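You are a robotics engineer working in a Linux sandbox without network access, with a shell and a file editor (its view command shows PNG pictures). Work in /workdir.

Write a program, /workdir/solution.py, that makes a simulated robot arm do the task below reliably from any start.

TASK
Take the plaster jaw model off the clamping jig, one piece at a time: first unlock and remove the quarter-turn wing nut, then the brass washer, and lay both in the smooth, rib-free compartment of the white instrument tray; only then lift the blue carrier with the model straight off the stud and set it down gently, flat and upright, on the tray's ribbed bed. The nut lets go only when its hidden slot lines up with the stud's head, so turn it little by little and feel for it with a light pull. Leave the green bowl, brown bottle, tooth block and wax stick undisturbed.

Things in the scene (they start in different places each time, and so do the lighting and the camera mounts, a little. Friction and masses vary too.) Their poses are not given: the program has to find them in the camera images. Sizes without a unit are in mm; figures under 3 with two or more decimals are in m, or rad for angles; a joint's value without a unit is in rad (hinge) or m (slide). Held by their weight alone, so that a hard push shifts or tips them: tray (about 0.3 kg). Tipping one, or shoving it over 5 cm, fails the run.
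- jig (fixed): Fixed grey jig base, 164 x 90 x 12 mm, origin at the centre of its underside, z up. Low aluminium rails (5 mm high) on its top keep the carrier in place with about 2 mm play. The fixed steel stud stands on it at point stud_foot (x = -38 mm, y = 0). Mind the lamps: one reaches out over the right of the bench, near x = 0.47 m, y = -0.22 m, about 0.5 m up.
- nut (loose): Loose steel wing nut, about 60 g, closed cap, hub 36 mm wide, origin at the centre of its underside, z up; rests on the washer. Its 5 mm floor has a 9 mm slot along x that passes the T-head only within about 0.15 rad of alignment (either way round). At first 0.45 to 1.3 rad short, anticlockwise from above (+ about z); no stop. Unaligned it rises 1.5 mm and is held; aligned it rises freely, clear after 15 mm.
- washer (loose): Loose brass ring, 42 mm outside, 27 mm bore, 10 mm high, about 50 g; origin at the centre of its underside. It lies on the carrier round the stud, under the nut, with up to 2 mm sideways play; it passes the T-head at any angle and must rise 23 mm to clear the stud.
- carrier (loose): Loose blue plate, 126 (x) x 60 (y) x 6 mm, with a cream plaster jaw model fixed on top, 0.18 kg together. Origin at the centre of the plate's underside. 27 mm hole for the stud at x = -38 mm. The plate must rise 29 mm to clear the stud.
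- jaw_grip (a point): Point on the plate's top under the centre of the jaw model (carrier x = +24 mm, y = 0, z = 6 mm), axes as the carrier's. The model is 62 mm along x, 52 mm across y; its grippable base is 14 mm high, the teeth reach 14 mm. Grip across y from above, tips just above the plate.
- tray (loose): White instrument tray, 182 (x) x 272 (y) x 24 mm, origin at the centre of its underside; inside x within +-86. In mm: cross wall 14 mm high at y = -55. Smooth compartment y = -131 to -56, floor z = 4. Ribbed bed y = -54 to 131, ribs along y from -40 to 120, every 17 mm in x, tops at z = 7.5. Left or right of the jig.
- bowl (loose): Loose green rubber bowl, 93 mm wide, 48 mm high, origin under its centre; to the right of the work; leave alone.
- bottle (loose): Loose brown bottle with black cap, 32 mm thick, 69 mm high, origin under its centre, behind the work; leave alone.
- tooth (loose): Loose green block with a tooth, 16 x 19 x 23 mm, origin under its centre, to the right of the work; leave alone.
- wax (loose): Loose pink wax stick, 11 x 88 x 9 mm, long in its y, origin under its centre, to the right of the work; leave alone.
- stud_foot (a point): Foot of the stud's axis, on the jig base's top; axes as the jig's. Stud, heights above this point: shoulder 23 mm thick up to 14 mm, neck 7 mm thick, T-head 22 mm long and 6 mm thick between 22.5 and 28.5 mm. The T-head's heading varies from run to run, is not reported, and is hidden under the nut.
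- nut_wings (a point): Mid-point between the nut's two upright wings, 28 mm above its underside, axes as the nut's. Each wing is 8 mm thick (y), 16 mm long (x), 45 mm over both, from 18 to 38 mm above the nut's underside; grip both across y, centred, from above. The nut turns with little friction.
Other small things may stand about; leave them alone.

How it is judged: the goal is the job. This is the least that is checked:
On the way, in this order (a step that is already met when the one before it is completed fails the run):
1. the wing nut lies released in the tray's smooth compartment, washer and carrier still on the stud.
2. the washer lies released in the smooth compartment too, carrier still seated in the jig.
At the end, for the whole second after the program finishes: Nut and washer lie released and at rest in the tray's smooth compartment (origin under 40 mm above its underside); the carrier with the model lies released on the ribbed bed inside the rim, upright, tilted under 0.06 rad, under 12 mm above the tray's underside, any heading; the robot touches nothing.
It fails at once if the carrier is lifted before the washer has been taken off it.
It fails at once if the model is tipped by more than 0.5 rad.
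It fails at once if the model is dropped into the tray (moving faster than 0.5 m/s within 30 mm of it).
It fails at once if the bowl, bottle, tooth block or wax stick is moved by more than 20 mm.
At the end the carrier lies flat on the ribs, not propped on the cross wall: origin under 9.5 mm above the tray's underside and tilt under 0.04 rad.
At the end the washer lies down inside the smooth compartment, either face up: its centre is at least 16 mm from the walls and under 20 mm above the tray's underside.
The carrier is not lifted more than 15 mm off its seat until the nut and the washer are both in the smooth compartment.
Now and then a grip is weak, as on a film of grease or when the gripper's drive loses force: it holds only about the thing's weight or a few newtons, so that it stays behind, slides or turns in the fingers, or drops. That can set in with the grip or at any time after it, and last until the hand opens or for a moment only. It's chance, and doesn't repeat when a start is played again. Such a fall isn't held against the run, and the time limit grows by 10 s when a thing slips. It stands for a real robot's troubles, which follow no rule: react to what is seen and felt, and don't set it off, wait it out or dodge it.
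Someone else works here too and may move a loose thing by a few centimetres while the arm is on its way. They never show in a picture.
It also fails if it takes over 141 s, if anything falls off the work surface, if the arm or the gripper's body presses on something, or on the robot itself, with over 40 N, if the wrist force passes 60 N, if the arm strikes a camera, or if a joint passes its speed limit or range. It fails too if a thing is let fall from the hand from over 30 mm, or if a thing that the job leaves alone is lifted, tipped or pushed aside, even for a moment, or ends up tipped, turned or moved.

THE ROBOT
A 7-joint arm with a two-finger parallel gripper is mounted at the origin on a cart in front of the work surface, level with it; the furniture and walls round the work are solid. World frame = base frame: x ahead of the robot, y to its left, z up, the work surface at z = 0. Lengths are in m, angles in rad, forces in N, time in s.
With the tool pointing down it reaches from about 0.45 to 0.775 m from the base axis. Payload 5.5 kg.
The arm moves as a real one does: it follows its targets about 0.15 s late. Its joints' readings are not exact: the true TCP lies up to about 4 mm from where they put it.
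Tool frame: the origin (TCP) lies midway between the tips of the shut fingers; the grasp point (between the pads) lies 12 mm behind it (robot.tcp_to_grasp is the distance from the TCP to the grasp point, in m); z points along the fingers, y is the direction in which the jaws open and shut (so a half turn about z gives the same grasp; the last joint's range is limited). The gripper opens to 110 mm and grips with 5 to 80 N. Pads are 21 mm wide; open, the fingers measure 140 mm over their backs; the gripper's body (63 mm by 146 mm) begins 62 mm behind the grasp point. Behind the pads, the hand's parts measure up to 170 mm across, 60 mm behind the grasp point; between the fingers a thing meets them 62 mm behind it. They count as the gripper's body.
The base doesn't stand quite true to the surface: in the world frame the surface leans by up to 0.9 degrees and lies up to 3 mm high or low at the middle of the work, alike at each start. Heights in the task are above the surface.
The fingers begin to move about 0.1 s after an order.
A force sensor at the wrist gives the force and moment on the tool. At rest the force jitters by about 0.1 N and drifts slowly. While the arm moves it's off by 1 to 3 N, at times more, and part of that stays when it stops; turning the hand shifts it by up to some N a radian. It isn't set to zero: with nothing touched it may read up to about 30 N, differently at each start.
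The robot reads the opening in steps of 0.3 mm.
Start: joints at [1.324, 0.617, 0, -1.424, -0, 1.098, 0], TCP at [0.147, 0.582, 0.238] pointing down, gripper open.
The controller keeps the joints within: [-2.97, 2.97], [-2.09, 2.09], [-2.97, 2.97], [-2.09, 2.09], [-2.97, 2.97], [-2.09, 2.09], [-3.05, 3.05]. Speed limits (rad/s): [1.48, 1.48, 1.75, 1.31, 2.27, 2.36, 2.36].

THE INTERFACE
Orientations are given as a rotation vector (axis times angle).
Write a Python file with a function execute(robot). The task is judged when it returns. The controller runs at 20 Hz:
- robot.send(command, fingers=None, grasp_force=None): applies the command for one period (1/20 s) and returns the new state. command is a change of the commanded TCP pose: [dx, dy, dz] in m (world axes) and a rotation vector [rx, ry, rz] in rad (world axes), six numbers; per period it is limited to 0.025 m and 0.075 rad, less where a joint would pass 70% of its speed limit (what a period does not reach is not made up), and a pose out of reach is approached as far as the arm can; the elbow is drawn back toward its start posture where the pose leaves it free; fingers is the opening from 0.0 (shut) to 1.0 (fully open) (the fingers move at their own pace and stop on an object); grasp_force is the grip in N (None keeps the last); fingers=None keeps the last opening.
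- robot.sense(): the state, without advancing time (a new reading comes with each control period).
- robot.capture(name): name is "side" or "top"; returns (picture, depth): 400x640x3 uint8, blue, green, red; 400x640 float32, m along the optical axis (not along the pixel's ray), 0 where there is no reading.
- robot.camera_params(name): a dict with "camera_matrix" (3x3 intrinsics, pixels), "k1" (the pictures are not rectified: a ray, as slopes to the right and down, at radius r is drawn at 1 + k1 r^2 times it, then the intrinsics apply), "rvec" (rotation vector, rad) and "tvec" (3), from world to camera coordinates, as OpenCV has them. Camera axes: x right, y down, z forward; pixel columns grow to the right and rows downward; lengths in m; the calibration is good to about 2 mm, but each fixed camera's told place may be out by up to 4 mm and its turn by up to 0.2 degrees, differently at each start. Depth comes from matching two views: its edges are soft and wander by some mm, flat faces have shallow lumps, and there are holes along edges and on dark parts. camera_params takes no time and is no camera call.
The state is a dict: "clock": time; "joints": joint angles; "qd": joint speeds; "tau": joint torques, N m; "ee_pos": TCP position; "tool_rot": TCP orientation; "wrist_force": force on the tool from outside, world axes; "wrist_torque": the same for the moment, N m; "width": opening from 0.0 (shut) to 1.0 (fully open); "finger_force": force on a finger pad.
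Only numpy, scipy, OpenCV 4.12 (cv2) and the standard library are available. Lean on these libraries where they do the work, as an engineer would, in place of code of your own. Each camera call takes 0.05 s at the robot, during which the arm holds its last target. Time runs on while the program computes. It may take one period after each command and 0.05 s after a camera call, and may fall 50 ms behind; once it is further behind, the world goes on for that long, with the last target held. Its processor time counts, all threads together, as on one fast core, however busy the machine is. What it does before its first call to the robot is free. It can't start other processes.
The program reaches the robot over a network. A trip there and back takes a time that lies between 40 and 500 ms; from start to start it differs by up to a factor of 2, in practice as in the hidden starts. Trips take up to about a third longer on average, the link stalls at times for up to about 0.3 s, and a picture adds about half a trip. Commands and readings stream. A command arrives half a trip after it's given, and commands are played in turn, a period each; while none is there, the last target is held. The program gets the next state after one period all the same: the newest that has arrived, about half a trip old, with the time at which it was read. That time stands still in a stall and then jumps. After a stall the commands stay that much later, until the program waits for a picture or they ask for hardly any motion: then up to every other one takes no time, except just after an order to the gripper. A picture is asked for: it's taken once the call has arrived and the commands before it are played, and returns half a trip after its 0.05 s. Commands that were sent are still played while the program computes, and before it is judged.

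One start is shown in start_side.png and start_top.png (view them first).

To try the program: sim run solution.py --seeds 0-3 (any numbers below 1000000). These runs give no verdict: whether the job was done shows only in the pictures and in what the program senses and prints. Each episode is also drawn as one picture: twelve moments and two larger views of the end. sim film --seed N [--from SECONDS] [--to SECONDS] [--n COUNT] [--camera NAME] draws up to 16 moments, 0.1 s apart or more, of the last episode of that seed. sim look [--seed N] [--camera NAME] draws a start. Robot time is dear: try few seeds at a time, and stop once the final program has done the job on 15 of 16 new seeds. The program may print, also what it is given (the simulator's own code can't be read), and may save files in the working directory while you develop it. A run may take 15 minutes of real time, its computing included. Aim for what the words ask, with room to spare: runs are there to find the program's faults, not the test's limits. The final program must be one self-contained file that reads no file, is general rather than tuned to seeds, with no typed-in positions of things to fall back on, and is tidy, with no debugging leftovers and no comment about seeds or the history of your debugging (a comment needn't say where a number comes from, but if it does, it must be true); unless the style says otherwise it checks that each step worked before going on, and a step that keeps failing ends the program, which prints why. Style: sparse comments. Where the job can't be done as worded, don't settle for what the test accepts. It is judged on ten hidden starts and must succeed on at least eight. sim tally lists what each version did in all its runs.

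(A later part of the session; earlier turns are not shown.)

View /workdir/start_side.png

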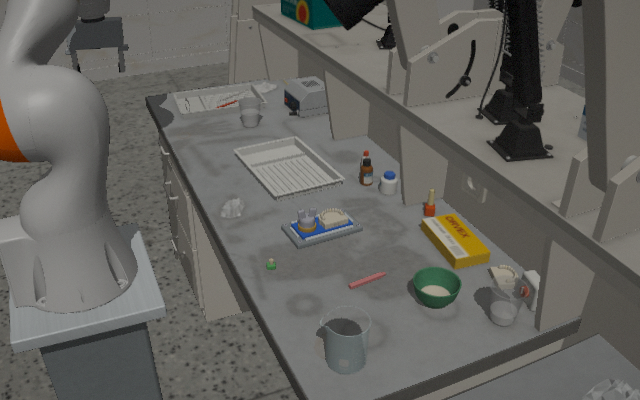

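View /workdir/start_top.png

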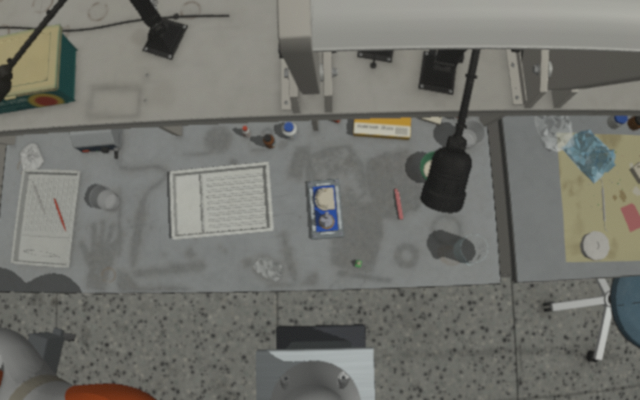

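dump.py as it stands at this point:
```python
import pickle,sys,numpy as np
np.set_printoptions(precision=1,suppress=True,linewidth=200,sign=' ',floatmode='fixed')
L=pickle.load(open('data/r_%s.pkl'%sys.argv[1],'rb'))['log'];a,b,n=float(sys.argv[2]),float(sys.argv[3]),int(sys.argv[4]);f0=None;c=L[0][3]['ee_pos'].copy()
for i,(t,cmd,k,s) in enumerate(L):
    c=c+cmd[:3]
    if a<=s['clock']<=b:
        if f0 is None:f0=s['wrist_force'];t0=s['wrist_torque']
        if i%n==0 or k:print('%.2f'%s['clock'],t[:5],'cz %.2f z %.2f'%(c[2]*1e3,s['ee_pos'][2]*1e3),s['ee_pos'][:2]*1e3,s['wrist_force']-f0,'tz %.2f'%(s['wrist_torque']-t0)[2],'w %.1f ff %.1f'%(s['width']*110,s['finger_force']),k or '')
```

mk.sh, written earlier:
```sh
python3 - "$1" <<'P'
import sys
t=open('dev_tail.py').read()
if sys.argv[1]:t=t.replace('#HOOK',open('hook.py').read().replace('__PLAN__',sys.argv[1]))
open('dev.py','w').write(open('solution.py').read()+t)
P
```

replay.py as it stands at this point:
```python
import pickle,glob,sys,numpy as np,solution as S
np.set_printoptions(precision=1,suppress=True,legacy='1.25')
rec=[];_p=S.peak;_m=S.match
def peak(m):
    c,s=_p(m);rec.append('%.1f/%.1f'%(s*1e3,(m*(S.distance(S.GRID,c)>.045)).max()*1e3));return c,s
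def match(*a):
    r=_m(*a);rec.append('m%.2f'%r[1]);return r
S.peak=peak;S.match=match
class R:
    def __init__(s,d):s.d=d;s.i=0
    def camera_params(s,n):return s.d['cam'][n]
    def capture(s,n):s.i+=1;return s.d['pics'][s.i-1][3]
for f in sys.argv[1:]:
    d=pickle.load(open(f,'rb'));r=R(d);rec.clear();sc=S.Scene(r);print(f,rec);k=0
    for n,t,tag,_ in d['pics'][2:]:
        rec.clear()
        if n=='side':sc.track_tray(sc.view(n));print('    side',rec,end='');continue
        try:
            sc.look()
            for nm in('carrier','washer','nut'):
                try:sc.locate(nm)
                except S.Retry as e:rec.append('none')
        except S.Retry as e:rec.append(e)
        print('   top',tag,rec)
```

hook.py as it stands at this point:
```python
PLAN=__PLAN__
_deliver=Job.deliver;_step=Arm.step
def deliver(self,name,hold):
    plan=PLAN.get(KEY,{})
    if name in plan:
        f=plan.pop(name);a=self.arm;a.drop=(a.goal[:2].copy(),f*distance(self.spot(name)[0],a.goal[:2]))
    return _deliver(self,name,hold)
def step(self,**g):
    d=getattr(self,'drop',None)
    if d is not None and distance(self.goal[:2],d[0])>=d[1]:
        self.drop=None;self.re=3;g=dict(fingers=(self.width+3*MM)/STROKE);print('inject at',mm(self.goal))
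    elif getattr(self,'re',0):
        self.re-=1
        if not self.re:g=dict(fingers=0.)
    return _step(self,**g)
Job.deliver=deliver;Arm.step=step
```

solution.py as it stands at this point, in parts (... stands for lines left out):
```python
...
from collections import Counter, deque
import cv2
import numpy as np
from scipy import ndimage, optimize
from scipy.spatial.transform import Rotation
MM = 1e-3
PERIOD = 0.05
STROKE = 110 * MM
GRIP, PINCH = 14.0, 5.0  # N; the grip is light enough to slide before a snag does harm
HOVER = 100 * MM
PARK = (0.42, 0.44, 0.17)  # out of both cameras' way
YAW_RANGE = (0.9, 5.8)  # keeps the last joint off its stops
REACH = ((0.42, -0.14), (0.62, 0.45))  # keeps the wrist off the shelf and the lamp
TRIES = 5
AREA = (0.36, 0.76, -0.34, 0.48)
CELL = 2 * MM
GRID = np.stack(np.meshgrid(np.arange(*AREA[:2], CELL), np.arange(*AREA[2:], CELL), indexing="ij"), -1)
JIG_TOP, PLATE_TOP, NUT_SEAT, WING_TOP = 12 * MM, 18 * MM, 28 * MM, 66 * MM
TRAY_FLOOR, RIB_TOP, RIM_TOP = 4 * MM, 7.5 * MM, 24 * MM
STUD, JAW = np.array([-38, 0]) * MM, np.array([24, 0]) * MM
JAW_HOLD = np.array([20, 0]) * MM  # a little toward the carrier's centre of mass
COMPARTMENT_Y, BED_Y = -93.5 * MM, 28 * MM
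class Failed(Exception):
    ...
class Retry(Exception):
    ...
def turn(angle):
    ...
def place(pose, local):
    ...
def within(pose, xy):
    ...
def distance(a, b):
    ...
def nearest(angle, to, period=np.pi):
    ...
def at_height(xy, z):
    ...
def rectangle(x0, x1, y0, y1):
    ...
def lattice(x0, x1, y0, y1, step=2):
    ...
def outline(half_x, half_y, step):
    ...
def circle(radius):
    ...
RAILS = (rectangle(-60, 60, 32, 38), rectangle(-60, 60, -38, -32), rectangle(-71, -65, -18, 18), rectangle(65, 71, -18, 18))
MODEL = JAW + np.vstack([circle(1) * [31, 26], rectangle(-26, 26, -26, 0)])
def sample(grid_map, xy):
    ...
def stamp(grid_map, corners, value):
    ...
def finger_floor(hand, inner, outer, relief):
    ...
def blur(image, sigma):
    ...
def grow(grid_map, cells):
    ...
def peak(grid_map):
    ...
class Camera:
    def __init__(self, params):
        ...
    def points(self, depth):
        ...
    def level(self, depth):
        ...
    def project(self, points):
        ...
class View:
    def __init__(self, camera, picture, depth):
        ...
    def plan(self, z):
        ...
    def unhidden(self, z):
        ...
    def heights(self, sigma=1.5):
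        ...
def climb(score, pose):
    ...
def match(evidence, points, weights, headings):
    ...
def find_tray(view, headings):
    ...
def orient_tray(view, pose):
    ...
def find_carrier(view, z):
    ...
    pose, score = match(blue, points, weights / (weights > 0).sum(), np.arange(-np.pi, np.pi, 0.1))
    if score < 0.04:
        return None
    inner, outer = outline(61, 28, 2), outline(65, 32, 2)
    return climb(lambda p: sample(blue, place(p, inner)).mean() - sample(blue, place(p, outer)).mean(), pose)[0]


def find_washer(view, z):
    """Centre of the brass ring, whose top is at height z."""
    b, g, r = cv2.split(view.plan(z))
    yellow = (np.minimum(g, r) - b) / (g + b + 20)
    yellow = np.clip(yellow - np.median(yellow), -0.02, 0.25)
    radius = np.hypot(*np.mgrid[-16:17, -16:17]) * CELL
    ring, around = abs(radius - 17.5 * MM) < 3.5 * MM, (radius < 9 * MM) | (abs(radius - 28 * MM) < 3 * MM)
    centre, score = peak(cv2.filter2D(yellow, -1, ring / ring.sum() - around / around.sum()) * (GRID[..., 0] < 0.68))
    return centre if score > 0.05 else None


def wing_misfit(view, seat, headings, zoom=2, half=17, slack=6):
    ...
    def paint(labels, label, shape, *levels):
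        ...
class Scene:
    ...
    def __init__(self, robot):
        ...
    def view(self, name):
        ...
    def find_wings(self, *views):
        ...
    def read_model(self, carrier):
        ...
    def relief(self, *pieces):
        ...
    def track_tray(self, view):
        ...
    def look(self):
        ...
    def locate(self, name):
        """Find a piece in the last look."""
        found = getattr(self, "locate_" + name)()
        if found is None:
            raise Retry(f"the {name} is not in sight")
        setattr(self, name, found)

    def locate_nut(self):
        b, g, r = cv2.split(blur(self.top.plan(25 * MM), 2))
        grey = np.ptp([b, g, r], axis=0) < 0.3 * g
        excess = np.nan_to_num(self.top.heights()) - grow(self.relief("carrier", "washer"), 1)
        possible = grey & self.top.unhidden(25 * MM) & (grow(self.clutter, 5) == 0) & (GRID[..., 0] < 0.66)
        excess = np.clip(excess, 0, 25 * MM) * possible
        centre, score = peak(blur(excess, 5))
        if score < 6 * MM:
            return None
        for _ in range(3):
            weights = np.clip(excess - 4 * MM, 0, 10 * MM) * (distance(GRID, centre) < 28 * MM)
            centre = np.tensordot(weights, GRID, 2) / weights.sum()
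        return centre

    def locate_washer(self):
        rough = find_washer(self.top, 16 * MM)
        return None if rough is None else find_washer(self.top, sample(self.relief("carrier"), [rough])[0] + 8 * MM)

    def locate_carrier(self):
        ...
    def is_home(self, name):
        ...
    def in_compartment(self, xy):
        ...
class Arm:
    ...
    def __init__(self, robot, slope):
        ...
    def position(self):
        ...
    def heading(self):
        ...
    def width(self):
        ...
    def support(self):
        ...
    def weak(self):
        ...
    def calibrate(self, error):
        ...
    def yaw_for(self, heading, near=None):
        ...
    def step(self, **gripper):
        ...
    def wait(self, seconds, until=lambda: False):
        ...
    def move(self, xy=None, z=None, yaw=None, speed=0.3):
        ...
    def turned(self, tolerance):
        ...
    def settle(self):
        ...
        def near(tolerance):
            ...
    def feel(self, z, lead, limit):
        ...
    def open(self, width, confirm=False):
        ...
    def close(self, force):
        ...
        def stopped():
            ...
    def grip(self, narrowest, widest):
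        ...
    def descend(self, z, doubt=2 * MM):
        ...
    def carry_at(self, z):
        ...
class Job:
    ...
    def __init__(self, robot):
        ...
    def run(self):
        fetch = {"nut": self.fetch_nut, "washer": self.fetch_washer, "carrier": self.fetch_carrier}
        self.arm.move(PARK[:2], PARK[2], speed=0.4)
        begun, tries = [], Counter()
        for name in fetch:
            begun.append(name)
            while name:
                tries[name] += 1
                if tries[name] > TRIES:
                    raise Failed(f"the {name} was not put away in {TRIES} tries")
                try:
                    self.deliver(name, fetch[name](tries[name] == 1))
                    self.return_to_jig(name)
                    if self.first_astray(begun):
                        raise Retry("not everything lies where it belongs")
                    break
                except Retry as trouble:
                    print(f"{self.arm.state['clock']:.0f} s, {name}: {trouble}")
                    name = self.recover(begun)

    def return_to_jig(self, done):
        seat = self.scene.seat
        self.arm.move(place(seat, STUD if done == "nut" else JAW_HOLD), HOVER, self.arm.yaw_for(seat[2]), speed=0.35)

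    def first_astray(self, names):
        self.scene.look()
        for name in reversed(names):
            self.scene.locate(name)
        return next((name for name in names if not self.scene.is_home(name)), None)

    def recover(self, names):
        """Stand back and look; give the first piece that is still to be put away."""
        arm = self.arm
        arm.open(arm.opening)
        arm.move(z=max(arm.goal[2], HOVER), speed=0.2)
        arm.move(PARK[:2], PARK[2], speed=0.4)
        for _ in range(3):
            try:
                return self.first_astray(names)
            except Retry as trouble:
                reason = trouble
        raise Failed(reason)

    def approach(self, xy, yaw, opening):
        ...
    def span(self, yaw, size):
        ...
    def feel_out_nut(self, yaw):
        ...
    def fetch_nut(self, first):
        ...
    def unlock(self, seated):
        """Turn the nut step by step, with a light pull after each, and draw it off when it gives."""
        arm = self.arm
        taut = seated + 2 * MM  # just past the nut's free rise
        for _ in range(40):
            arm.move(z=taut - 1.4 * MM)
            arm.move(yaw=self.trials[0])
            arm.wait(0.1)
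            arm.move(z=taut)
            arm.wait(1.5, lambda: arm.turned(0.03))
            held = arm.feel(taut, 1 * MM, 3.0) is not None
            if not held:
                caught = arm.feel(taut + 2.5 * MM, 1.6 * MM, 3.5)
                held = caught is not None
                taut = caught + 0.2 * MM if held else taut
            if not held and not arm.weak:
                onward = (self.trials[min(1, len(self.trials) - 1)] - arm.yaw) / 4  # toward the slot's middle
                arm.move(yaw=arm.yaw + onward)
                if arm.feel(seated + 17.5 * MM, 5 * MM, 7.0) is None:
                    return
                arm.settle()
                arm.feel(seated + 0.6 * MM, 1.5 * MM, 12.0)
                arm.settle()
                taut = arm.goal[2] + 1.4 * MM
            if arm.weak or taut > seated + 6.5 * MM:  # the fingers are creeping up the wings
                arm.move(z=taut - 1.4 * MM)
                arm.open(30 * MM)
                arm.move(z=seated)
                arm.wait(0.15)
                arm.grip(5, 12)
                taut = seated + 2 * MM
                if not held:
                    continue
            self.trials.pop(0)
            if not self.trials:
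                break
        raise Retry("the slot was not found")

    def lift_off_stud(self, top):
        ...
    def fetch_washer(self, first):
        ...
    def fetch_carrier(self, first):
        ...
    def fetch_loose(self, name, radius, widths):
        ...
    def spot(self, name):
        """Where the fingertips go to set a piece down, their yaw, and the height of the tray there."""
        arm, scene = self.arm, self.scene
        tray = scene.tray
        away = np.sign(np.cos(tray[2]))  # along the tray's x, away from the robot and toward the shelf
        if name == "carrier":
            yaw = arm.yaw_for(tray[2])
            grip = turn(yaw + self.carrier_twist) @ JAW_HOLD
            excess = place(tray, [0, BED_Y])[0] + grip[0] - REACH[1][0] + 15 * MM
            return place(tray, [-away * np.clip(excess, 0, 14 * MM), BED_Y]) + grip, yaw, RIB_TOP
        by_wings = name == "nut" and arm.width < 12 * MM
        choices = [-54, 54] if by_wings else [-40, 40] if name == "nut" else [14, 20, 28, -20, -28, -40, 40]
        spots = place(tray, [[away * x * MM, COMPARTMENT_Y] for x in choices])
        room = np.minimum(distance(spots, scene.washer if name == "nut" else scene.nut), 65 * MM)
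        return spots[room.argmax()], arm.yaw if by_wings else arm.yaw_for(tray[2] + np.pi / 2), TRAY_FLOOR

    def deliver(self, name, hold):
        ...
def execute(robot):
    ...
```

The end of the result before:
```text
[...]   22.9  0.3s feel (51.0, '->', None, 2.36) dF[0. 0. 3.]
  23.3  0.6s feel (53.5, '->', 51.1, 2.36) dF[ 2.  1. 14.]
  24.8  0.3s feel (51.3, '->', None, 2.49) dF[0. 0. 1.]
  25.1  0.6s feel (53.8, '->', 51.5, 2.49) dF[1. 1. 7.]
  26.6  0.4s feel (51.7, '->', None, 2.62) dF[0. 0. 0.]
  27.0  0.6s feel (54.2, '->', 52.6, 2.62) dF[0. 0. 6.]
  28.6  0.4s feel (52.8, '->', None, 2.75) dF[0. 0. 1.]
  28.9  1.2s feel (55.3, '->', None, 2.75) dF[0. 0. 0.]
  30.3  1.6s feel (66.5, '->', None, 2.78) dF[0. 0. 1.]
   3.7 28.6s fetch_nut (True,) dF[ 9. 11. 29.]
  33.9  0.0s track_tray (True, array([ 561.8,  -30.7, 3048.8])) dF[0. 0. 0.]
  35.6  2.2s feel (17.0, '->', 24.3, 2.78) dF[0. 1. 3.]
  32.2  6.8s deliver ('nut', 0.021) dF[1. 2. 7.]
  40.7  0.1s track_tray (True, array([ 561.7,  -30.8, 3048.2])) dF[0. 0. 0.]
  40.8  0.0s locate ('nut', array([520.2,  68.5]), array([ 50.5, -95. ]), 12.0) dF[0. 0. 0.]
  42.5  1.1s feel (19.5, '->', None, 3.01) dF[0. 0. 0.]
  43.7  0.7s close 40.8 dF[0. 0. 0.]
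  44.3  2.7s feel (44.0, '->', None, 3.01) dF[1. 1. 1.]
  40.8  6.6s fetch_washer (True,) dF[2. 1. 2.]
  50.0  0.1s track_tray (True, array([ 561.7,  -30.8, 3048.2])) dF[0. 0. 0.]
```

```bash
cd /workdir; python3 - <<'E'
s=open('solution.py').read()
def rep(a,b):
    global s
    assert s.count(a)==1,a
    s=s.replace(a,b)
rep('def find_washer(view, z):','def find_washer(view, z, possible):')
rep('''    yellow = (np.minimum(g, r) - b) / (g + b + 20)
    yellow = np.clip(yellow - np.median(yellow), -0.02, 0.25)
''','''    yellow = (np.minimum(g, r) - b) / (g + b + 20)
    yellow = np.clip(yellow - np.median(yellow), -0.02, 0.25) * possible
''')
rep(' * (GRID[..., 0] < 0.68))\n    return centre if score > 0.05',')\n    return centre if score > 0.06')
rep('''        possible = grey & self.top.unhidden(25 * MM) & (grow(self.clutter, 5) == 0) & (GRID[..., 0] < 0.66)
        excess = np.clip(excess, 0, 25 * MM) * possible
''','''        excess = np.clip(excess, 0, 25 * MM) * (grey & self.open_ground())
''')
rep('if score < 6 * MM:','if score < 8 * MM:')
rep('''    def locate_nut(self):''','''    def open_ground(self):
        near_reach = ((GRID > np.subtract(REACH[0], 40 * MM)) & (GRID < np.add(REACH[1], 40 * MM))).all(2)
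        return near_reach & self.top.unhidden(20 * MM) & (grow(self.clutter, 4) == 0)

    def locate_nut(self):''')
rep('''        rough = find_washer(self.top, 16 * MM)
        return None if rough is None else find_washer(self.top, sample(self.relief("carrier"), [rough])[0] + 8 * MM)
''','''        possible = self.open_ground()
        rough = find_washer(self.top, 16 * MM, possible)
        if rough is None:
            return None
        ground = np.median(sample(self.relief("carrier"), rough + circle(12)))
        return find_washer(self.top, ground + 8 * MM, possible)
''')
rep('''        self.scene.look()
        for name in reversed(names):
            self.scene.locate(name)
        return next((name for name in names if not self.scene.is_home(name)), None)
''','''        """Look, and give a piece that isn't in its place; the later ones first, as they may hide the others."""
        self.scene.look()
        for name in reversed(names):
            self.scene.locate(name)
            if not self.scene.is_home(name):
                return name
        return None
''')
s=s.replace('first_astray','astray')
rep('"""Stand back and look; give the first piece that is still to be put away."""','"""Let go, stand back and look; give a piece that is still to be put away."""')
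rep('''        taut = seated + 2 * MM  # just past the nut's free rise
''','''        taut, lead = seated + 1.7 * MM, 0.7 * MM  # the first pull finds the end of the nut's free rise
''')
rep('''                caught = arm.feel(taut + 2.5 * MM, 1.6 * MM, 3.5)
                held = caught is not None
                taut = caught + 0.2 * MM if held else taut
''','''                caught = arm.feel(taut + 2.7 * MM, lead, 3.5)
                held = caught is not None
                taut = caught + 0.3 * MM if held else taut
            lead = 1.3 * MM
''')
rep('''                taut = seated + 2 * MM
''','''                taut, lead = seated + 1.7 * MM, 0.7 * MM
''')
open('solution.py','w').write(s)
E
sed -i "s|rec.append('%.1f/%.1f'%(s\*1e3,(m\*(S.distance(S.GRID,c)>.045)).max()\*1e3))|c2,s2=_p(m*(S.distance(S.GRID,c)>.045));rec.append('%.1f/%.1f@%d,%d'%(s*1e3,s2*1e3,*(c2*1e3)))|" replay.py; python3 replay.py data/r_*.pkl old/r_*.pkl | sed 's/ *side \[[^]]*\]//g'
```

```text
data/r_28839.pkl ['m0.16', 'm1.03', 'm1.17']
   top  ['m1.06', 'm0.00', 'none', '9.6/6.4@498,96', 'none', '16.8/4.9@620,-141']
   top recover ['m1.02', 'm0.19', 'm0.19', '180.7/32.4@568,252', '182.0/31.6@554,252', '15.6/6.8@636,60']
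   top  ['m1.02', 'm0.08', 'm0.08', '117.8/9.2@452,100', '117.0/8.9@452,100', '17.0/6.8@636,62']
   top  ['m0.95', 'm0.17', 'm0.17', '117.7/34.4@550,-57', '116.6/34.5@552,-57', '15.4/7.1@636,64']
data/r_30282.pkl ['m0.19', 'm1.05', 'm1.11']
   top  ['m1.09', 'm0.00', 'none', '5.5/5.0@506,-191', 'none', '15.4/5.1@528,124']
   top  ['m0.91', 'm0.00', 'none', '158.5/5.7@434,-115', '163.0/5.4@434,-117', '9.4/4.8@446,-161']
   top recover ['m1.05', 'm0.20', 'm0.20', '80.9/8.6@570,104', '78.4/6.7@534,106', '11.3/7.3@498,256']
   top  ['m1.07', 'm0.20', 'm0.20', '157.3/11.7@586,-55', '161.4/11.3@586,-55', '15.2/4.7@526,124']
data/r_34553.pkl ['m0.18', 'm1.33', 'm1.08']
   top recover ['m1.35', 'm0.18', 'm0.18', '125.2/33.2@558,262', '120.6/33.5@556,260', '20.1/4.3@652,58']
   top  ['m1.18', 'm0.01', 'none', '5.8/4.7@534,104', 'none', '18.0/5.8@582,130']
   top  ['m1.35', 'm0.08', 'm0.08', '111.7/6.1@484,104', '111.6/6.1@484,104', '18.7/5.0@650,-69']
   top  ['m1.31', 'm0.19', 'm0.19', '111.1/32.1@578,-47', '111.3/31.9@580,-47', '19.0/4.5@652,42']
data/r_58417.pkl ['m0.16', 'm1.09', 'm1.04']
   top recover ['m1.10', 'm0.15', 'm0.15', '142.2/16.7@580,-45', '138.0/17.5@578,-45', '14.3/7.2@618,66']
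   top  ['m1.12', 'm0.00', 'none', '4.5/3.7@528,348', 'none', '17.3/6.7@644,408']
   top  ['m1.12', 'm0.00', 'none', '155.2/4.1@532,476', '153.0/3.9@532,348', '19.2/4.8@464,216']
   top  ['m1.14', 'm0.18', 'm0.18', '155.3/13.3@594,234', '153.4/13.3@596,234', '17.5/6.0@644,406']
old/r_10013.pkl ['m0.18', 'm1.14', 'm1.02']
   top  ['m1.13', 'm0.00', 'none', '4.6/4.1@586,432', 'none', '16.0/5.4@478,412']
   top  ['m0.98', 'm0.00', 'none', '151.3/4.4@638,432', '153.8/4.7@640,434', '16.0/4.2@518,416']
   top  ['m1.13', 'm0.19', 'm0.19', '151.8/12.7@602,242', '154.2/12.2@602,242', '18.5/4.5@514,416']
old/r_21407.pkl ['m0.17', 'm1.17', 'm1.12']
   top  ['m1.23', 'm0.00', 'none', '6.8/6.3@486,138', 'none', '18.4/6.6@516,410']
   top  ['m1.23', 'm0.00', 'none', '172.0/7.2@510,382', '171.8/7.5@510,384', '18.1/5.3@454,144']
   top  ['m1.17', 'm0.18', 'm0.18', '171.4/31.0@604,224', '171.5/31.0@590,224', '17.1/5.8@590,404']
old/r_28839.pkl ['m0.16', 'm1.03', 'm1.17']
   top  ['m1.03', 'm0.00', 'none', '8.4/5.8@608,90', 'none', '16.7/6.8@620,-141']
   top  ['m1.03', 'm0.07', 'm0.07', '120.5/8.4@454,98', '118.8/8.3@454,100', '15.0/7.1@636,58']
   top  ['m0.97', 'm0.17', 'm0.17', '120.3/33.9@552,-57', '119.0/33.9@552,-57', '16.4/6.8@622,-145']
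old/r_30141.pkl ['m0.19', 'm1.08', 'm1.05']
   top  ['m1.10', 'm0.01', 'none', '4.5/4.1@488,90', 'none', '14.4/4.2@556,400']
   top  ['m1.08', 'm0.01', 'none', '177.2/4.2@638,414', '177.3/4.0@638,416', '15.4/5.9@568,400']
   top  ['m1.08', 'm0.20', 'm0.20', '176.5/12.3@580,226', '176.7/12.1@580,226', '14.1/6.3@552,402']
old/r_30282.pkl ['m0.19', 'm1.07', 'm1.11']
   top recover ['m1.03', 'm0.18', 'm0.19', '31.9/11.7@558,254', 'none', '12.5/4.5@566,316']
   top recover ['m1.07', 'm0.18', 'm0.18', '42.8/11.8@558,254', 'none', '12.6/7.5@538,124']
   top  ['m1.07', 'm0.00', 'none', '6.2/5.1@504,-191', 'none', '17.1/5.2@536,124']
   top  ['m0.91', 'm0.00', 'none', '165.8/5.7@434,-113', '164.4/5.9@434,-113', '10.6/4.0@654,-163']
   top  ['m1.09', 'm0.20', 'm0.20', '165.4/10.3@586,-57', '163.8/9.9@586,-55', '17.1/6.5@528,124']
old/r_52237.pkl ['m0.19', 'm1.28', 'm1.14']
   top  ['m1.27', 'm0.00', 'none', '6.2/5.9@492,66', 'none', '13.4/4.9@618,-171']
   top  ['m1.07', 'm0.00', 'none', '174.8/6.0@442,-113', '173.9/6.1@442,-115', '7.6/5.1@478,478', 'none']
   top  ['m1.27', 'm0.19', 'm0.19', '177.9/29.9@580,-49', '177.1/29.5@580,-49', '12.5/3.6@526,-175']
old/r_58417.pkl ['m0.16', 'm1.10', 'm1.06']
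   top  ['m1.11', 'm0.00', 'none', '4.6/4.1@530,478', 'none', '17.0/7.1@646,408']
   top  ['m1.12', 'm0.00', 'none', '155.8/5.1@516,350', '155.4/4.7@516,352', '14.8/7.2@646,406']
   top  ['m1.10', 'm0.18', 'm0.18', '154.9/14.4@596,232', '154.2/14.5@596,234', '17.4/5.9@646,406']
old/r_67598.pkl ['m0.16', 'm1.21', 'm1.10']
   top  ['m0.98', 'm0.00', 'none', '6.0/5.2@664,46', 'none', '11.4/5.6@566,96']
   top recover ['m1.08', 'm0.16', 'm0.16', '188.9/24.6@582,272', '183.3/24.8@580,270', '14.2/5.3@564,96']
   top  ['m1.12', 'm0.08', 'm0.08', '173.5/6.4@438,-159', '172.6/6.4@438,-159', '15.8/13.9@494,34']
   top  ['m1.07', 'm0.18', 'm0.18', '172.5/24.2@576,-77', '171.8/24.0@576,-77', '13.0/4.0@654,-47']
```

```bash
cd /workdir; python3 - <<'E'
s=open('solution.py').read()
a='''        return spots[room.argmax()], arm.yaw if by_wings else arm.yaw_for(tray[2] + np.pi / 2), TRAY_FLOOR
'''
assert a in s
s=s.replace(a,'''        # Turning anticlockwise now, the elbow swings away from the lamp on the way back.
        yaw = arm.yaw if by_wings else arm.yaw_for(tray[2] + np.pi / 2, arm.yaw + 0.6)
        return spots[room.argmax()], yaw, TRAY_FLOOR
''')
open('solution.py','w').write(s)
h=open('hook.py').read()
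h=h.replace("    plan=PLAN.get(KEY,{})","    r=np.random.default_rng(int(KEY));plan=PLAN.setdefault(KEY,{str(n):r.uniform(.03,.8) for n in r.choice(['nut','washer','carrier'],2,replace=False)})")
open('hook.py','w').write(h)
E
mv data/r_* old/; sh mk.sh "{}"; sim run dev.py --seeds 10-17 | grep -v drawn; cat > sheet.py <<'E'
import pickle,cv2,numpy as np,glob
rows=[]
for f in sorted(glob.glob('data/r_*.pkl')):
    R=pickle.load(open(f,'rb'));T=[p for p in R['pics'] if p[0]=='top']
    a=([p for p in T if p[2]=='recover']+[T[0]]*3)[:3]
    row=np.hstack([cv2.resize(p[3][0][135:265,150:400],None,fx=1.8,fy=1.8,interpolation=2) for p in a+[T[-1]]])
    cv2.putText(row,f[7:-4],(5,20),0,.6,(0,0,255),2);rows.append(row)
cv2.imwrite('a.png',np.vstack(rows))
E
python3 sheet.py
```

View /workdir/a.png

```text
seed 10: ran (86.54 s, 1.97 s of it while the program computed)
  peaks (forces smoothed over 0.04 s; joint_speed as a share of its limit): {'wrist_N': 15.72, 'joint_speed': 0.44}
  printed:
    key 43409
    inject at [511.4 161.3  81. ]
    40 s, nut: it slipped out of the fingers
    inject at [544.5 124.3  54.5]
    69 s, washer: it slipped out of the fingers
    Stopped: the tray is not to be seen at rest
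seed 11: ran (116.41 s, 2.2 s of it while the program computed)
  peaks (forces smoothed over 0.04 s; joint_speed as a share of its limit): {'wrist_N': 23.93, 'joint_speed': 0.58}
  printed:
    key 44242
    inject at [489.2 240.   81. ]
    49 s, nut: it slipped out of the fingers
    inject at [549.3 160.9  69.2]
    112 s, carrier: it slipped out of the fingers
    Done: nut, washer and carrier lie in the tray.
seed 12: ran (145.22 s, 3.23 s of it while the program computed)
  peaks (forces smoothed over 0.04 s; joint_speed as a share of its limit): {'wrist_N': 20.13, 'joint_speed': 0.48}
  printed:
    key 58704
    inject at [553.  114.8  54.5]
    62 s, washer: it slipped out of the fingers
    inject at [562.8 156.5  69.2]
    94 s, carrier: it slipped out of the fingers
    105 s, carrier: the fingers closed to 1 mm
    117 s, carrier: the fingers closed to 1 mm
    129 s, carrier: the fingers closed to 1 mm
    140 s, carrier: the fingers closed to 1 mm
    Stopped: the carrier was not put away in 5 tries
seed 13: ran (134.56 s, 3.15 s of it while the program computed)
  peaks (forces smoothed over 0.04 s; joint_speed as a share of its limit): {'wrist_N': 31.68, 'joint_speed': 0.49}; upsets: ['tray was moved 32 mm at 35.4 s']
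  printed:
    key 20693
    inject at [509.7 178.4  81. ]
    36 s, nut: it slipped out of the fingers
    84 s, carrier: it slipped out of the fingers
    inject at [559.4 156.3  69.2]
    101 s, carrier: it slipped out of the fingers
    113 s, carrier: it slipped out of the fingers
    Done: nut, washer and carrier lie in the tray.
seed 14: stopped at 151.01 s: out of time (151.01 s, 4.61 s of it while the program computed)
  peaks (forces smoothed over 0.04 s; joint_speed as a share of its limit): {'wrist_N': 23.32, 'joint_speed': 0.49}
  printed:
    key 35273
    14 s, nut: the fingers missed the wings
    77 s, nut: the slot was not found
    108 s, nut: the wings lie askew in the fingers
    149 s, nut: the slot was not found
seed 15: ran (122.5 s, 2.38 s of it while the program computed)
  peaks (forces smoothed over 0.04 s; joint_speed as a share of its limit): {'wrist_N': 19.04, 'joint_speed': 0.58}
  printed:
    key 26452
    inject at [505.4 244.9  81. ]
    42 s, nut: it slipped out of the fingers
    inject at [547.1 140.4  54.5]
    76 s, washer: it slipped out of the fingers
    Done: nut, washer and carrier lie in the tray.
seed 16: ran (138.64 s, 3.27 s of it while the program computed)
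  peaks (forces smoothed over 0.04 s; joint_speed as a share of its limit): {'wrist_N': 25.18, 'joint_speed': 0.47}; upsets: ['tray was moved 20 mm at 66.3 s']
  printed:
    key 33561
    15 s, nut: the fingers missed the wings
    inject at [510.5 201.   81. ]
    66 s, nut: it slipped out of the fingers
    inject at [549.5 155.7  54.5]
    97 s, washer: it slipped out of the fingers
    Done: nut, washer and carrier lie in the tray.
seed 17: ran (111.53 s, 2.42 s of it while the program computed)
  peaks (forces smoothed over 0.04 s; joint_speed as a share of its limit): {'wrist_N': 41.27, 'joint_speed': 0.58}
  printed:
    key 23950
    inject at [495.  210.7  81. ]
    37 s, nut: it slipped out of the fingers
    86 s, carrier: it slipped out of the fingers
    inject at [561.9 168.9  69.2]
    107 s, carrier: it slipped out of the fingers
    Done: nut, washer and carrier lie in the tray.
8 run
```

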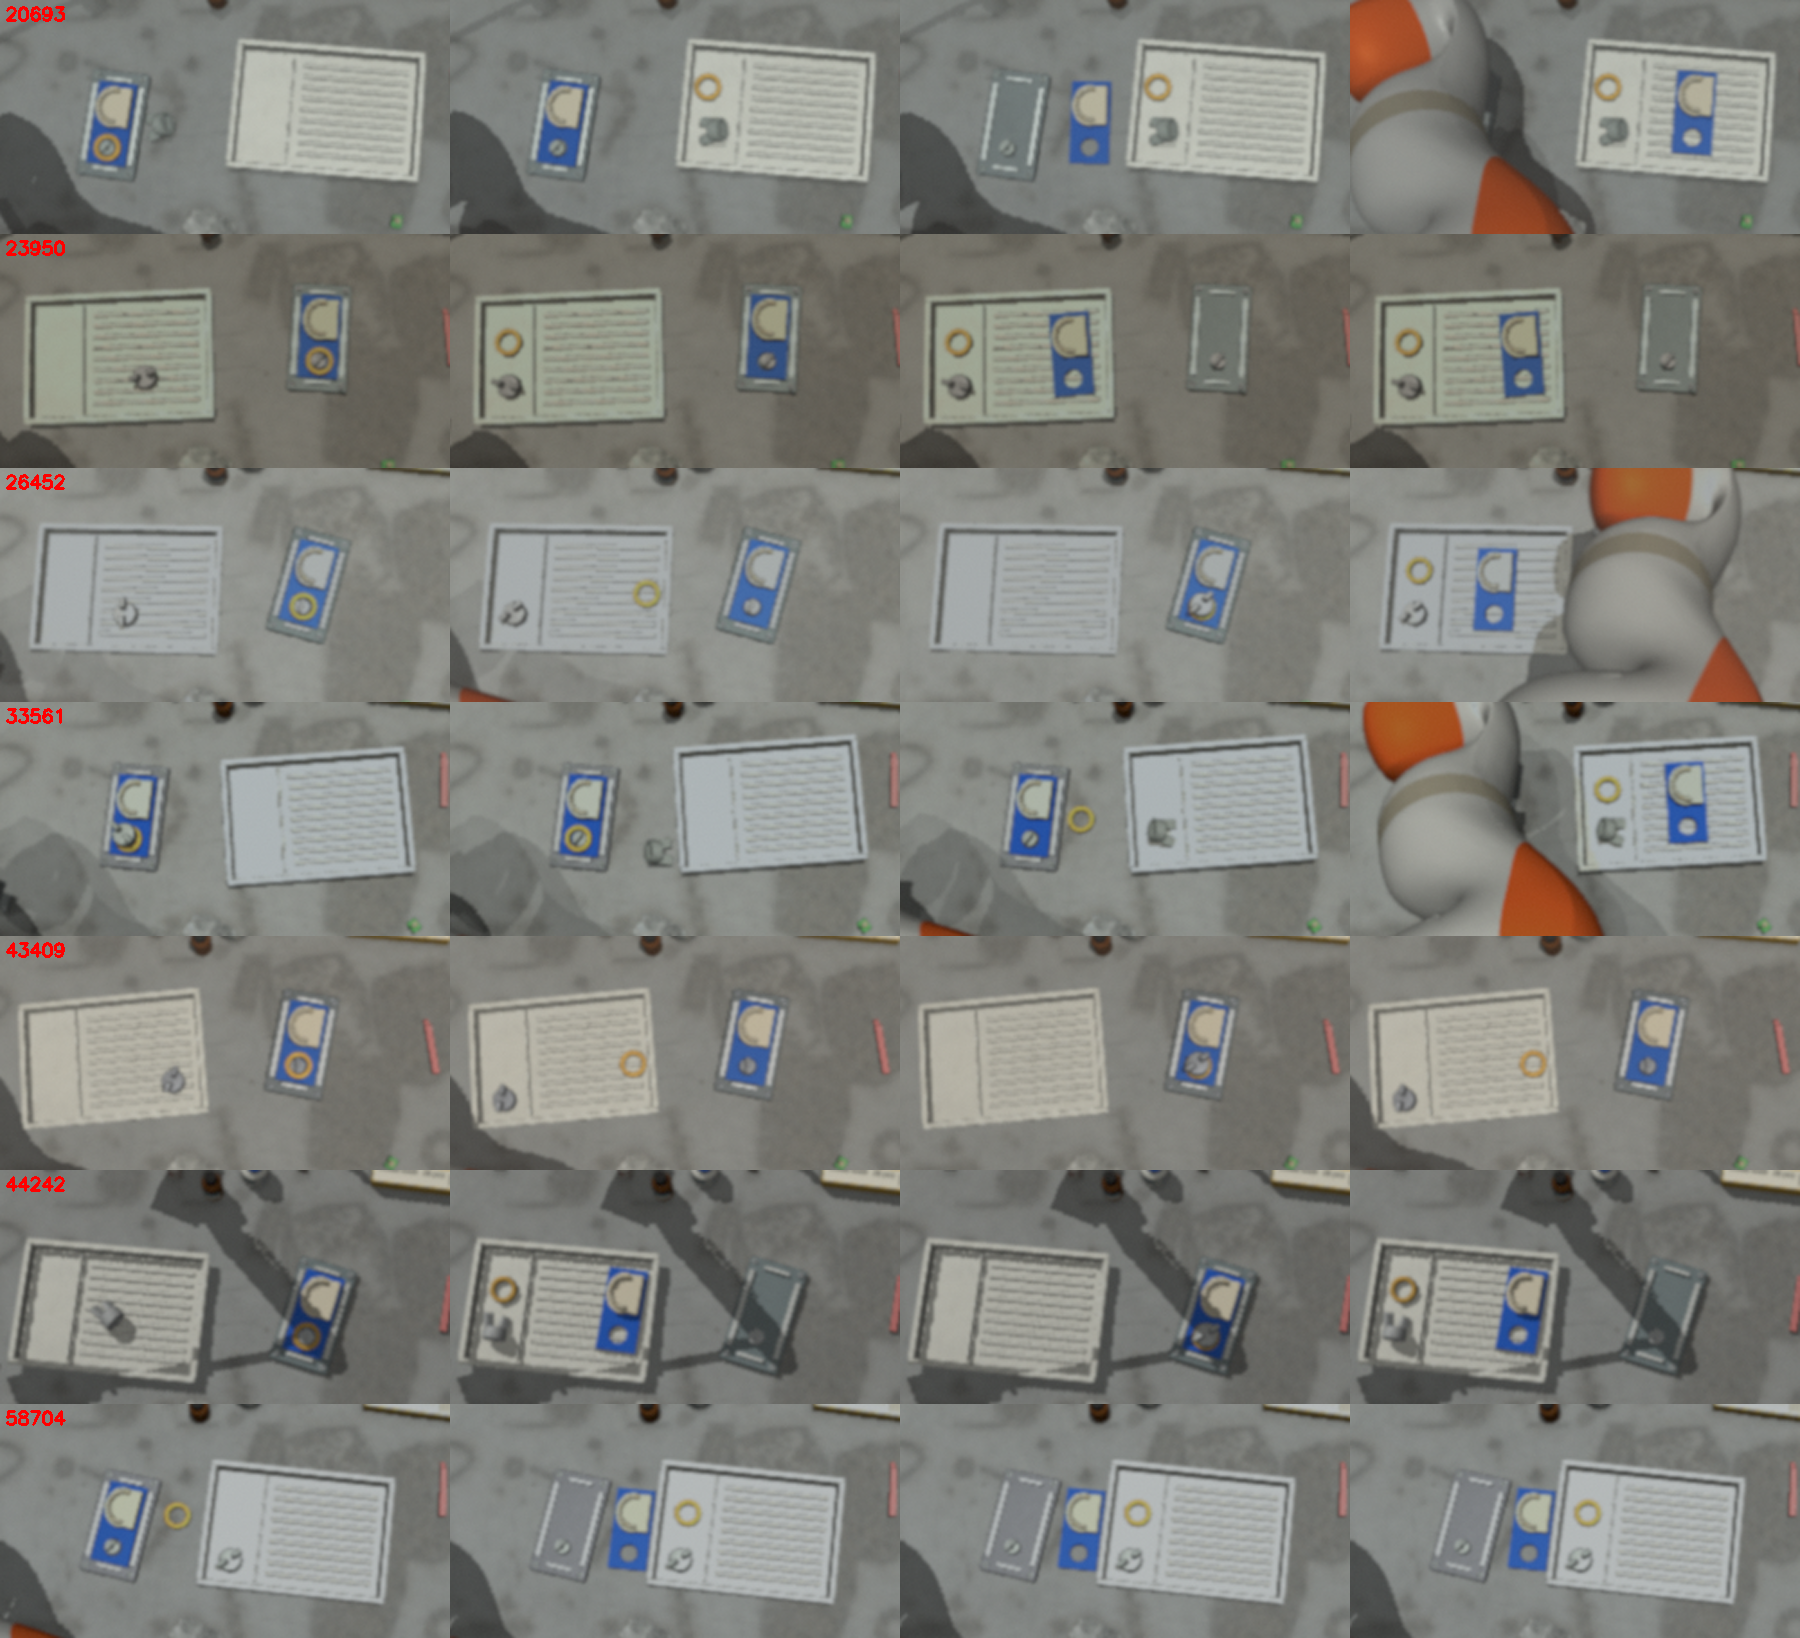

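```bash
cd /workdir; head -24 data/r_33561.txt; echo; tail -14 data/r_43409.txt; echo; grep -A16 " 7[0-9]\..*locate ('washer" data/r_23950.txt; grep -A40 " 7[0-9]\..*locate ('washer" data/r_20693.txt; python3 replay.py data/r_43409.pkl; python3 - <<'E'
import pickle,glob,numpy as np
for f in sorted(glob.glob('data/r_*.pkl')):
    L=pickle.load(open(f,'rb'))['log']
    F=np.array([l[3]['wrist_force'] for l in L]);k=np.linalg.norm(F-F[0],axis=1).argmax()
    print(f,'| Fmax',(F[k]-F[0]).round(),L[k][3]['clock'],L[k][0])
E
python3 dump.py 33561 8 15.5 3; sim film --seed 14 --from 9 --to 40 --n 16
```

```text
   7.3  3.3s feel (56.0, '->', 71.0, 2.85) dF[1. 0. 6.]
  10.6  0.0s calibrate [0.  0.  5.2] dF[0. 0. 0.]
  12.0  0.9s close 51.1 dF[ 5. 11. 10.]
  13.7  1.0s close 37.4 dF[ 8.  9. 10.]
  17.4  0.1s track_tray (True, array([ 551.9,  -44.9, 3213.6])) dF[0. 0. 0.]
  17.5  0.0s locate ('nut', array([521.8, 251.4]), array([   8.7, -297.8]), 12.0) dF[0. 0. 0.]
  14.7  2.8s recover (['nut'],) dF[ 7.  9. 10.]
  24.3  5.6s feel (56.0, '->', 65.7, 5.6) dF[1. 0. 4.]
  29.9  0.0s calibrate [ 0.   0.  -0.1] dF[0. 0. 0.]
  31.2  0.8s close 43.3 dF[1. 1. 3.]
  32.6  0.8s close 51.7 dF[ 9.  6. 10.]
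  34.3  0.9s close 52.7 dF[ 6.  6. 11.]
  35.4  0.0s calibrate [2.6 3.1 0. ] dF[0. 0. 0.]
  35.9  0.7s close 43.3 dF[1. 1. 3.]
  39.6  0.9s close 18.1 dF[ 9.  7. 11.]
  41.3  0.8s close 28.4 dF[ 8.  7. 12.]
  42.4  0.0s calibrate [ 2.  -1.7  0. ] dF[0. 0. 0.]
  43.2  0.9s close 7.8 dF[0. 1. 1.]
  45.3  0.4s feel (50.7, '->', 50.5, 4.33) dF[1. 0. 4.]
  46.8  0.4s feel (50.7, '->', 50.5, 4.46) dF[1. 0. 4.]
  48.2  0.4s feel (50.7, '->', 50.5, 4.59) dF[1. 1. 4.]
  49.8  0.3s feel (50.7, '->', 50.5, 4.72) dF[1. 0. 4.]
  51.3  0.4s feel (50.7, '->', 50.5, 4.85) dF[1. 0. 4.]
  52.8  0.4s feel (50.7, '->', None, 4.98) dF[0. 0. 3.]

  61.5  1.1s feel (19.5, '->', None, 2.92) dF[0. 0. 0.]
  62.6  0.7s close 40.8 dF[0. 0. 0.]
  63.3  3.0s feel (44.0, '->', None, 2.92) dF[0. 0. 1.]
  59.6  7.0s fetch_washer (True,) dF[2. 2. 1.]
  71.3  0.0s track_tray (True, array([ 552.5,  246.6, 3210. ])) dF[0. 0. 0.]
  71.3  0.0s locate ('washer', array([542., 136.]), array([ 18. , 109.6]), 12.0) dF[0. 0. 0.]
  68.6  2.7s recover (['nut', 'washer'],) dF[1. 2. 2.]
  74.8  3.2s feel (9.0, '->', None, 4.71) dF[0. 0. 0.]
  78.0  0.7s close 41.4 dF[1. 0. 1.]
  71.3  8.1s fetch_washer (False,) dF[2. 3. 2.]
  81.3  0.1s track_tray (True, array([ 556.4,  207.9, 3198.7])) dF[0. 0. 0.]
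  82.5  0.1s track_tray (True, array([ 554.5,  247. , 3197. ])) dF[0. 0. 0.]
  83.7  0.1s track_tray (True, array([ 556.6,  207.8, 3196.7])) dF[0. 0. 0.]
  84.9  0.1s track_tray (True, array([ 554.5,  247.5, 3195. ])) dF[0. 0. 0.]

  77.5  0.0s locate ('washer', array([588.,  48.]), array([ -27.9, -107. ]), 12.0) dF[0. 0. 0.]
  77.5  0.0s locate ('nut', array([521.1,  38.9]), array([ 37.7, -91.3]), 12.0) dF[0. 0. 0.]
  79.4  1.1s feel (19.2, '->', None, 3.0) dF[0. 0. 1.]
  80.5  0.7s close 51.1 dF[0. 0. 0.]
  86.4  0.1s track_tray (True, array([ 549.6,  -55.5, 3042.3])) dF[0. 0. 0.]
  86.5  0.2s locate ('carrier', array([ 536.3,  269. , -151.2]), array([  45.4, -321.7]), 10.0) dF[0. 0. 0.]
  83.6  3.0s recover (['nut', 'washer', 'carrier'],) dF[ 3. 32. 12.]
  89.6  4.5s feel (17.0, '->', None, 2.99) dF[0. 0. 0.]
  94.1  0.6s close 51.1 dF[1. 0. 0.]
  94.7  3.9s feel (49.2, '->', None, 2.99) dF[0. 0. 3.]
  86.6 12.3s fetch_carrier (False,) dF[2. 3. 2.]
 103.9  0.1s track_tray (True, array([ 549.5,  -55.6, 3041.8])) dF[0. 0. 0.]
 104.0  0.2s locate ('carrier', array([537.8, 151.8, -37.5]), array([  32.3, -205.2]), -2.9) dF[0. 0. 0.]
 100.6  3.5s recover (['nut', 'washer', 'carrier'],) dF[2. 3. 2.]
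 107.4  4.3s feel (3.1, '->', None, 3.1) dF[0. 0. 0.]
 111.8  0.6s close 58.9 dF[0. 0. 0.]
 116.0  0.1s track_tray (True, array([ 549.6,  -55.7, 3042.1])) dF[0. 0. 0.]
 116.1  0.2s locate ('carrier', array([539.5, 168.1,  65.6]), array([  32.3, -221.6]), -6.0) dF[0. 0. 0.]
 113.0  3.3s recover (['nut', 'washer', 'carrier'],) dF[6. 7. 4.]
 119.5  4.3s feel (12.3, '->', None, 3.21) dF[0. 1. 0.]
 123.8  0.7s close 50.8 dF[1. 0. 0.]
 116.3  9.1s fetch_carrier (False,) dF[2. 3. 3.]
 127.4  0.1s track_tray (True, array([ 549.6,  -55.7, 3042.1])) dF[0. 0. 0.]
 125.4  5.2s deliver ('carrier', 0.007200000000000001) dF[ 2.  3. 12.]
 132.7  0.0s track_tray (True, array([ 549.6,  -55.6, 3042.1])) dF[0. 0. 0.]
 132.7  0.2s locate ('carrier', array([ 545.8,  -82.5, -105.1]), array([ 1.1, 27.2]), 8.8) dF[0. 0. 0.]
 132.9  0.0s locate ('washer', array([588.,  48.]), array([ -27.9, -106.9]), 8.8) dF[0. 0. 0.]
 132.9  0.1s locate ('nut', array([519.1,  39.2]), array([ 39.8, -91.3]), 8.8) dF[0. 0. 0.]
data/r_43409.pkl ['m0.16', 'm0.99', 'm0.88']
   top recover ['m0.99', 'm0.15', 'm0.15', '147.4/31.7@600,-53', '143.0/32.4@598,-53', '13.1/6.3@528,92']
    side ['m0.72']   top  ['m1.00', 'm0.00', 'none', '7.4/5.6@514,368', 'none', '12.7/7.1@478,394']
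   top recover ['m1.02', 'm0.18', 'm0.18', '133.2/32.0@600,-53', '133.7/31.8@600,-53', '13.8/7.9@474,392']
    side ['m0.56']    side ['m0.52']    side ['m0.54']    side ['m0.55']data/r_20693.pkl | Fmax [ 1. 31. 12.] 83.6583 recover
data/r_23950.pkl | Fmax [ -8. -31.  63.] 85.8833 feel
data/r_26452.pkl | Fmax [-3. -1. 20.] 13.5667 fetch_nut
data/r_33561.pkl | Fmax [  5.   2. -25.] 54.2083 fetch_nut
data/r_43409.pkl | Fmax [-7. 11. 10.] 14.6917 close
data/r_44242.pkl | Fmax [-5.  0. 24.] 13.4417 fetch_nut
data/r_58704.pkl | Fmax [-4. -2. 20.] 11.6417 fetch_nut
8.20 feel cz 70.80 z 71.87 [ 515.2  242.7] [ 0.1  0.1 -0.1] tz -0.01 w 5.9 ff 0.0 
8.36 feel cz 70.75 z 71.83 [ 515.2  242.7] [ 0.1  0.2  0.2] tz -0.01 w 5.9 ff 0.0 
8.50 feel cz 70.59 z 71.53 [ 515.2  242.7] [-0.1  0.3 -0.0] tz -0.00 w 5.9 ff 0.0 
8.66 feel cz 70.23 z 71.16 [ 515.2  242.7] [-0.0  0.1  0.1] tz -0.00 w 5.9 ff 0.0 
8.79 feel cz 69.84 z 70.85 [ 515.2  242.7] [ 0.1  0.1 -0.0] tz 0.00 w 5.9 ff 0.0 
8.82 feel cz 69.72 z 70.82 [ 515.2  242.7] [ 0.1  0.0  0.1] tz 0.00 w 5.9 ff 0.0 
9.09 feel cz 69.53 z 70.53 [ 515.3  242.7] [ 0.2  0.4  0.2] tz -0.00 w 5.9 ff 0.0 
9.27 feel cz 69.15 z 70.11 [ 515.2  242.7] [ 0.0  0.2  0.2] tz -0.00 w 5.9 ff 0.0 
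9.36 feel cz 68.91 z 69.91 [ 515.2  242.7] [ 0.1  0.1  0.3] tz -0.00 w 5.9 ff 0.0 
9.57 feel cz 68.63 z 69.68 [ 515.2  242.7] [ 0.0  0.2  0.3] tz -0.00 w 5.9 ff 0.0 
9.68 feel cz 68.46 z 69.52 [ 515.3  242.7] [-0.1  0.2  0.2] tz -0.00 w 5.9 ff 0.0 
9.80 feel cz 68.24 z 69.24 [ 515.2  242.7] [-0.0  0.3  0.2] tz -0.00 w 5.9 ff 0.0 
10.01 feel cz 67.84 z 68.83 [ 515.2  242.6] [ 0.0  0.2  0.3] tz -0.00 w 5.9 ff 0.0 
10.12 feel cz 67.63 z 68.66 [ 515.2  242.6] [-0.1  0.2  0.2] tz 0.00 w 5.9 ff 0.0 
10.31 feel cz 67.43 z 68.42 [ 515.2  242.6] [-0.1  0.2  0.2] tz 0.00 w 5.9 ff 0.0 
10.43 feel cz 67.19 z 68.24 [ 515.3  242.6] [-0.1  0.3  0.2] tz -0.00 w 5.9 ff 0.0 
10.61 feel cz 66.97 z 67.92 [ 515.3  242.7] [-0.9 -0.0  5.8] tz -0.00 w 5.9 ff 2.8 
10.77 fetch cz 70.06 z 67.81 [ 515.3  242.7] [-1.7 -0.5  9.9] tz -0.01 w 5.9 ff 4.9 
10.92 fetch cz 72.11 z 67.69 [ 515.4  242.7] [-2.8 -0.8 14.8] tz -0.00 w 5.9 ff 7.2 
11.00 fetch cz 72.11 z 67.64 [ 515.4  242.7] [-3.3 -1.1 16.9] tz -0.01 w 5.9 ff 8.4 {'fingers': 0.9454545454545455}
11.05 fetch cz 72.11 z 67.60 [ 515.4  242.7] [-3.7 -1.2 18.3] tz -0.01 w 5.9 ff 9.0 
11.21 fetch cz 72.11 z 68.05 [ 515.4  242.7] [-0.2  0.3  1.7] tz 0.00 w 5.9 ff 0.9 
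11.32 fetch cz 68.55 z 69.97 [ 515.2  242.7] [ 0.3  0.3 -0.3] tz -0.00 w 5.9 ff 0.0 
11.51 fetch cz 57.69 z 71.93 [ 515.3  242.7] [ 0.1  0.3 -0.0] tz 0.01 w 6.5 ff 0.0 
11.65 fetch cz 54.13 z 72.09 [ 515.2  242.7] [-0.0  0.3 -0.0] tz 0.00 w 51.4 ff 0.0 
11.82 fetch cz 54.25 z 71.70 [ 515.3  242.7] [ 0.1  0.2  0.9] tz -0.00 w 101.0 ff 0.0 
11.94 fetch cz 54.29 z 67.13 [ 515.4  242.7] [ 0.0  0.8  0.4] tz 0.00 w 103.8 ff 0.0 
12.04 close cz 54.29 z 60.85 [ 515.3  242.5] [-0.5  0.4 -0.0] tz 0.00 w 104.1 ff 0.0 {'fingers': 0.0, 'grasp_force': 5.0}
12.09 close cz 54.29 z 58.10 [ 515.3  242.5] [ 0.0  0.6 -0.7] tz -0.00 w 104.1 ff 0.0 
12.26 close cz 54.29 z 54.53 [ 514.4  239.7] [ 0.3  1.2  0.3] tz -0.00 w 104.1 ff 0.0 
12.40 close cz 54.29 z 54.29 [ 512.7  233.7] [-0.4 -0.8  0.5] tz 0.00 w 104.1 ff 0.0 
12.56 close cz 54.29 z 54.31 [ 512.0  231.2] [ 0.0  0.1  0.2] tz 0.00 w 103.4 ff 0.0 
12.69 close cz 54.29 z 54.31 [ 511.9  231.0] [ 0.2  0.1 -0.2] tz 0.00 w 62.0 ff 0.0 
12.84 close cz 54.29 z 54.80 [ 512.6  231.9] [ 4.3  9.3  9.3] tz -0.02 w 51.4 ff 5.0 
12.97 fetch cz 54.29 z 54.84 [ 512.6  231.9] [ 4.1  9.5  9.8] tz -0.02 w 51.1 ff 5.0 {'fingers': 0.9454545454545455}
13.15 fetch cz 54.29 z 54.85 [ 512.6  231.9] [  4.0   9.4  10.2] tz -0.01 w 50.8 ff 5.0 
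13.29 fetch cz 54.28 z 54.85 [ 512.6  231.9] [  3.9   9.6  10.3] tz -0.01 w 50.8 ff 5.0 
13.45 fetch cz 54.12 z 54.85 [ 512.6  231.9] [  3.9   9.4  10.1] tz -0.02 w 50.8 ff 5.0 
13.58 fetch cz 53.95 z 54.39 [ 511.9  231.1] [ 0.1 -0.3  0.2] tz -0.01 w 70.7 ff 0.0 
13.74 fetch cz 53.94 z 54.30 [ 511.8  230.9] [ 0.0  0.1  0.2] tz -0.01 w 102.5 ff 0.0 
13.78 close cz 53.94 z 54.29 [ 511.8  231.0] [-0.1 -0.2  0.2] tz -0.00 w 103.4 ff 0.0 {'fingers': 0.0, 'grasp_force': 5.0}
13.90 close cz 53.94 z 54.25 [ 512.7  233.8] [-0.2 -1.2  0.6] tz -0.00 w 104.1 ff 0.0 
14.05 close cz 53.94 z 54.10 [ 515.8  243.7] [ 0.0  0.0 -0.5] tz -0.01 w 104.1 ff 0.0 
14.20 close cz 53.94 z 53.96 [ 518.2  252.0] [ 0.4  1.3 -0.0] tz 0.00 w 104.1 ff 0.0 
14.31 close cz 53.94 z 53.92 [ 518.6  253.5] [ 0.0  0.3  0.0] tz 0.00 w 103.4 ff 0.0 
14.50 close cz 53.94 z 53.94 [ 518.6  253.6] [-7.9 -8.8  9.2] tz -0.11 w 41.4 ff 5.1 
14.67 close cz 53.94 z 53.93 [ 518.4  253.3] [-6.8 -8.0  9.8] tz -0.10 w 37.7 ff 5.0 
14.79 recov cz 53.94 z 53.94 [ 518.4  253.3] [-6.1 -8.1  9.0] tz -0.09 w 37.1 ff 5.0 {'fingers': 0.9454545454545455}
14.91 recov cz 53.94 z 53.95 [ 518.4  253.3] [-6.7 -8.1 10.1] tz -0.10 w 36.8 ff 5.0 
15.10 recov cz 54.88 z 53.96 [ 518.4  253.3] [-6.7 -8.1 10.3] tz -0.10 w 36.8 ff 5.0 
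15.25 recov cz 66.38 z 53.94 [ 518.8  253.9] [-0.0  0.3  0.2] tz 0.00 w 62.3 ff 0.0 
15.40 recov cz 83.88 z 53.94 [ 518.8  253.9] [ 0.1  0.3 -0.0] tz 0.00 w 101.3 ff 0.0 
picture: /workdir/pics/part_0_14.png
```

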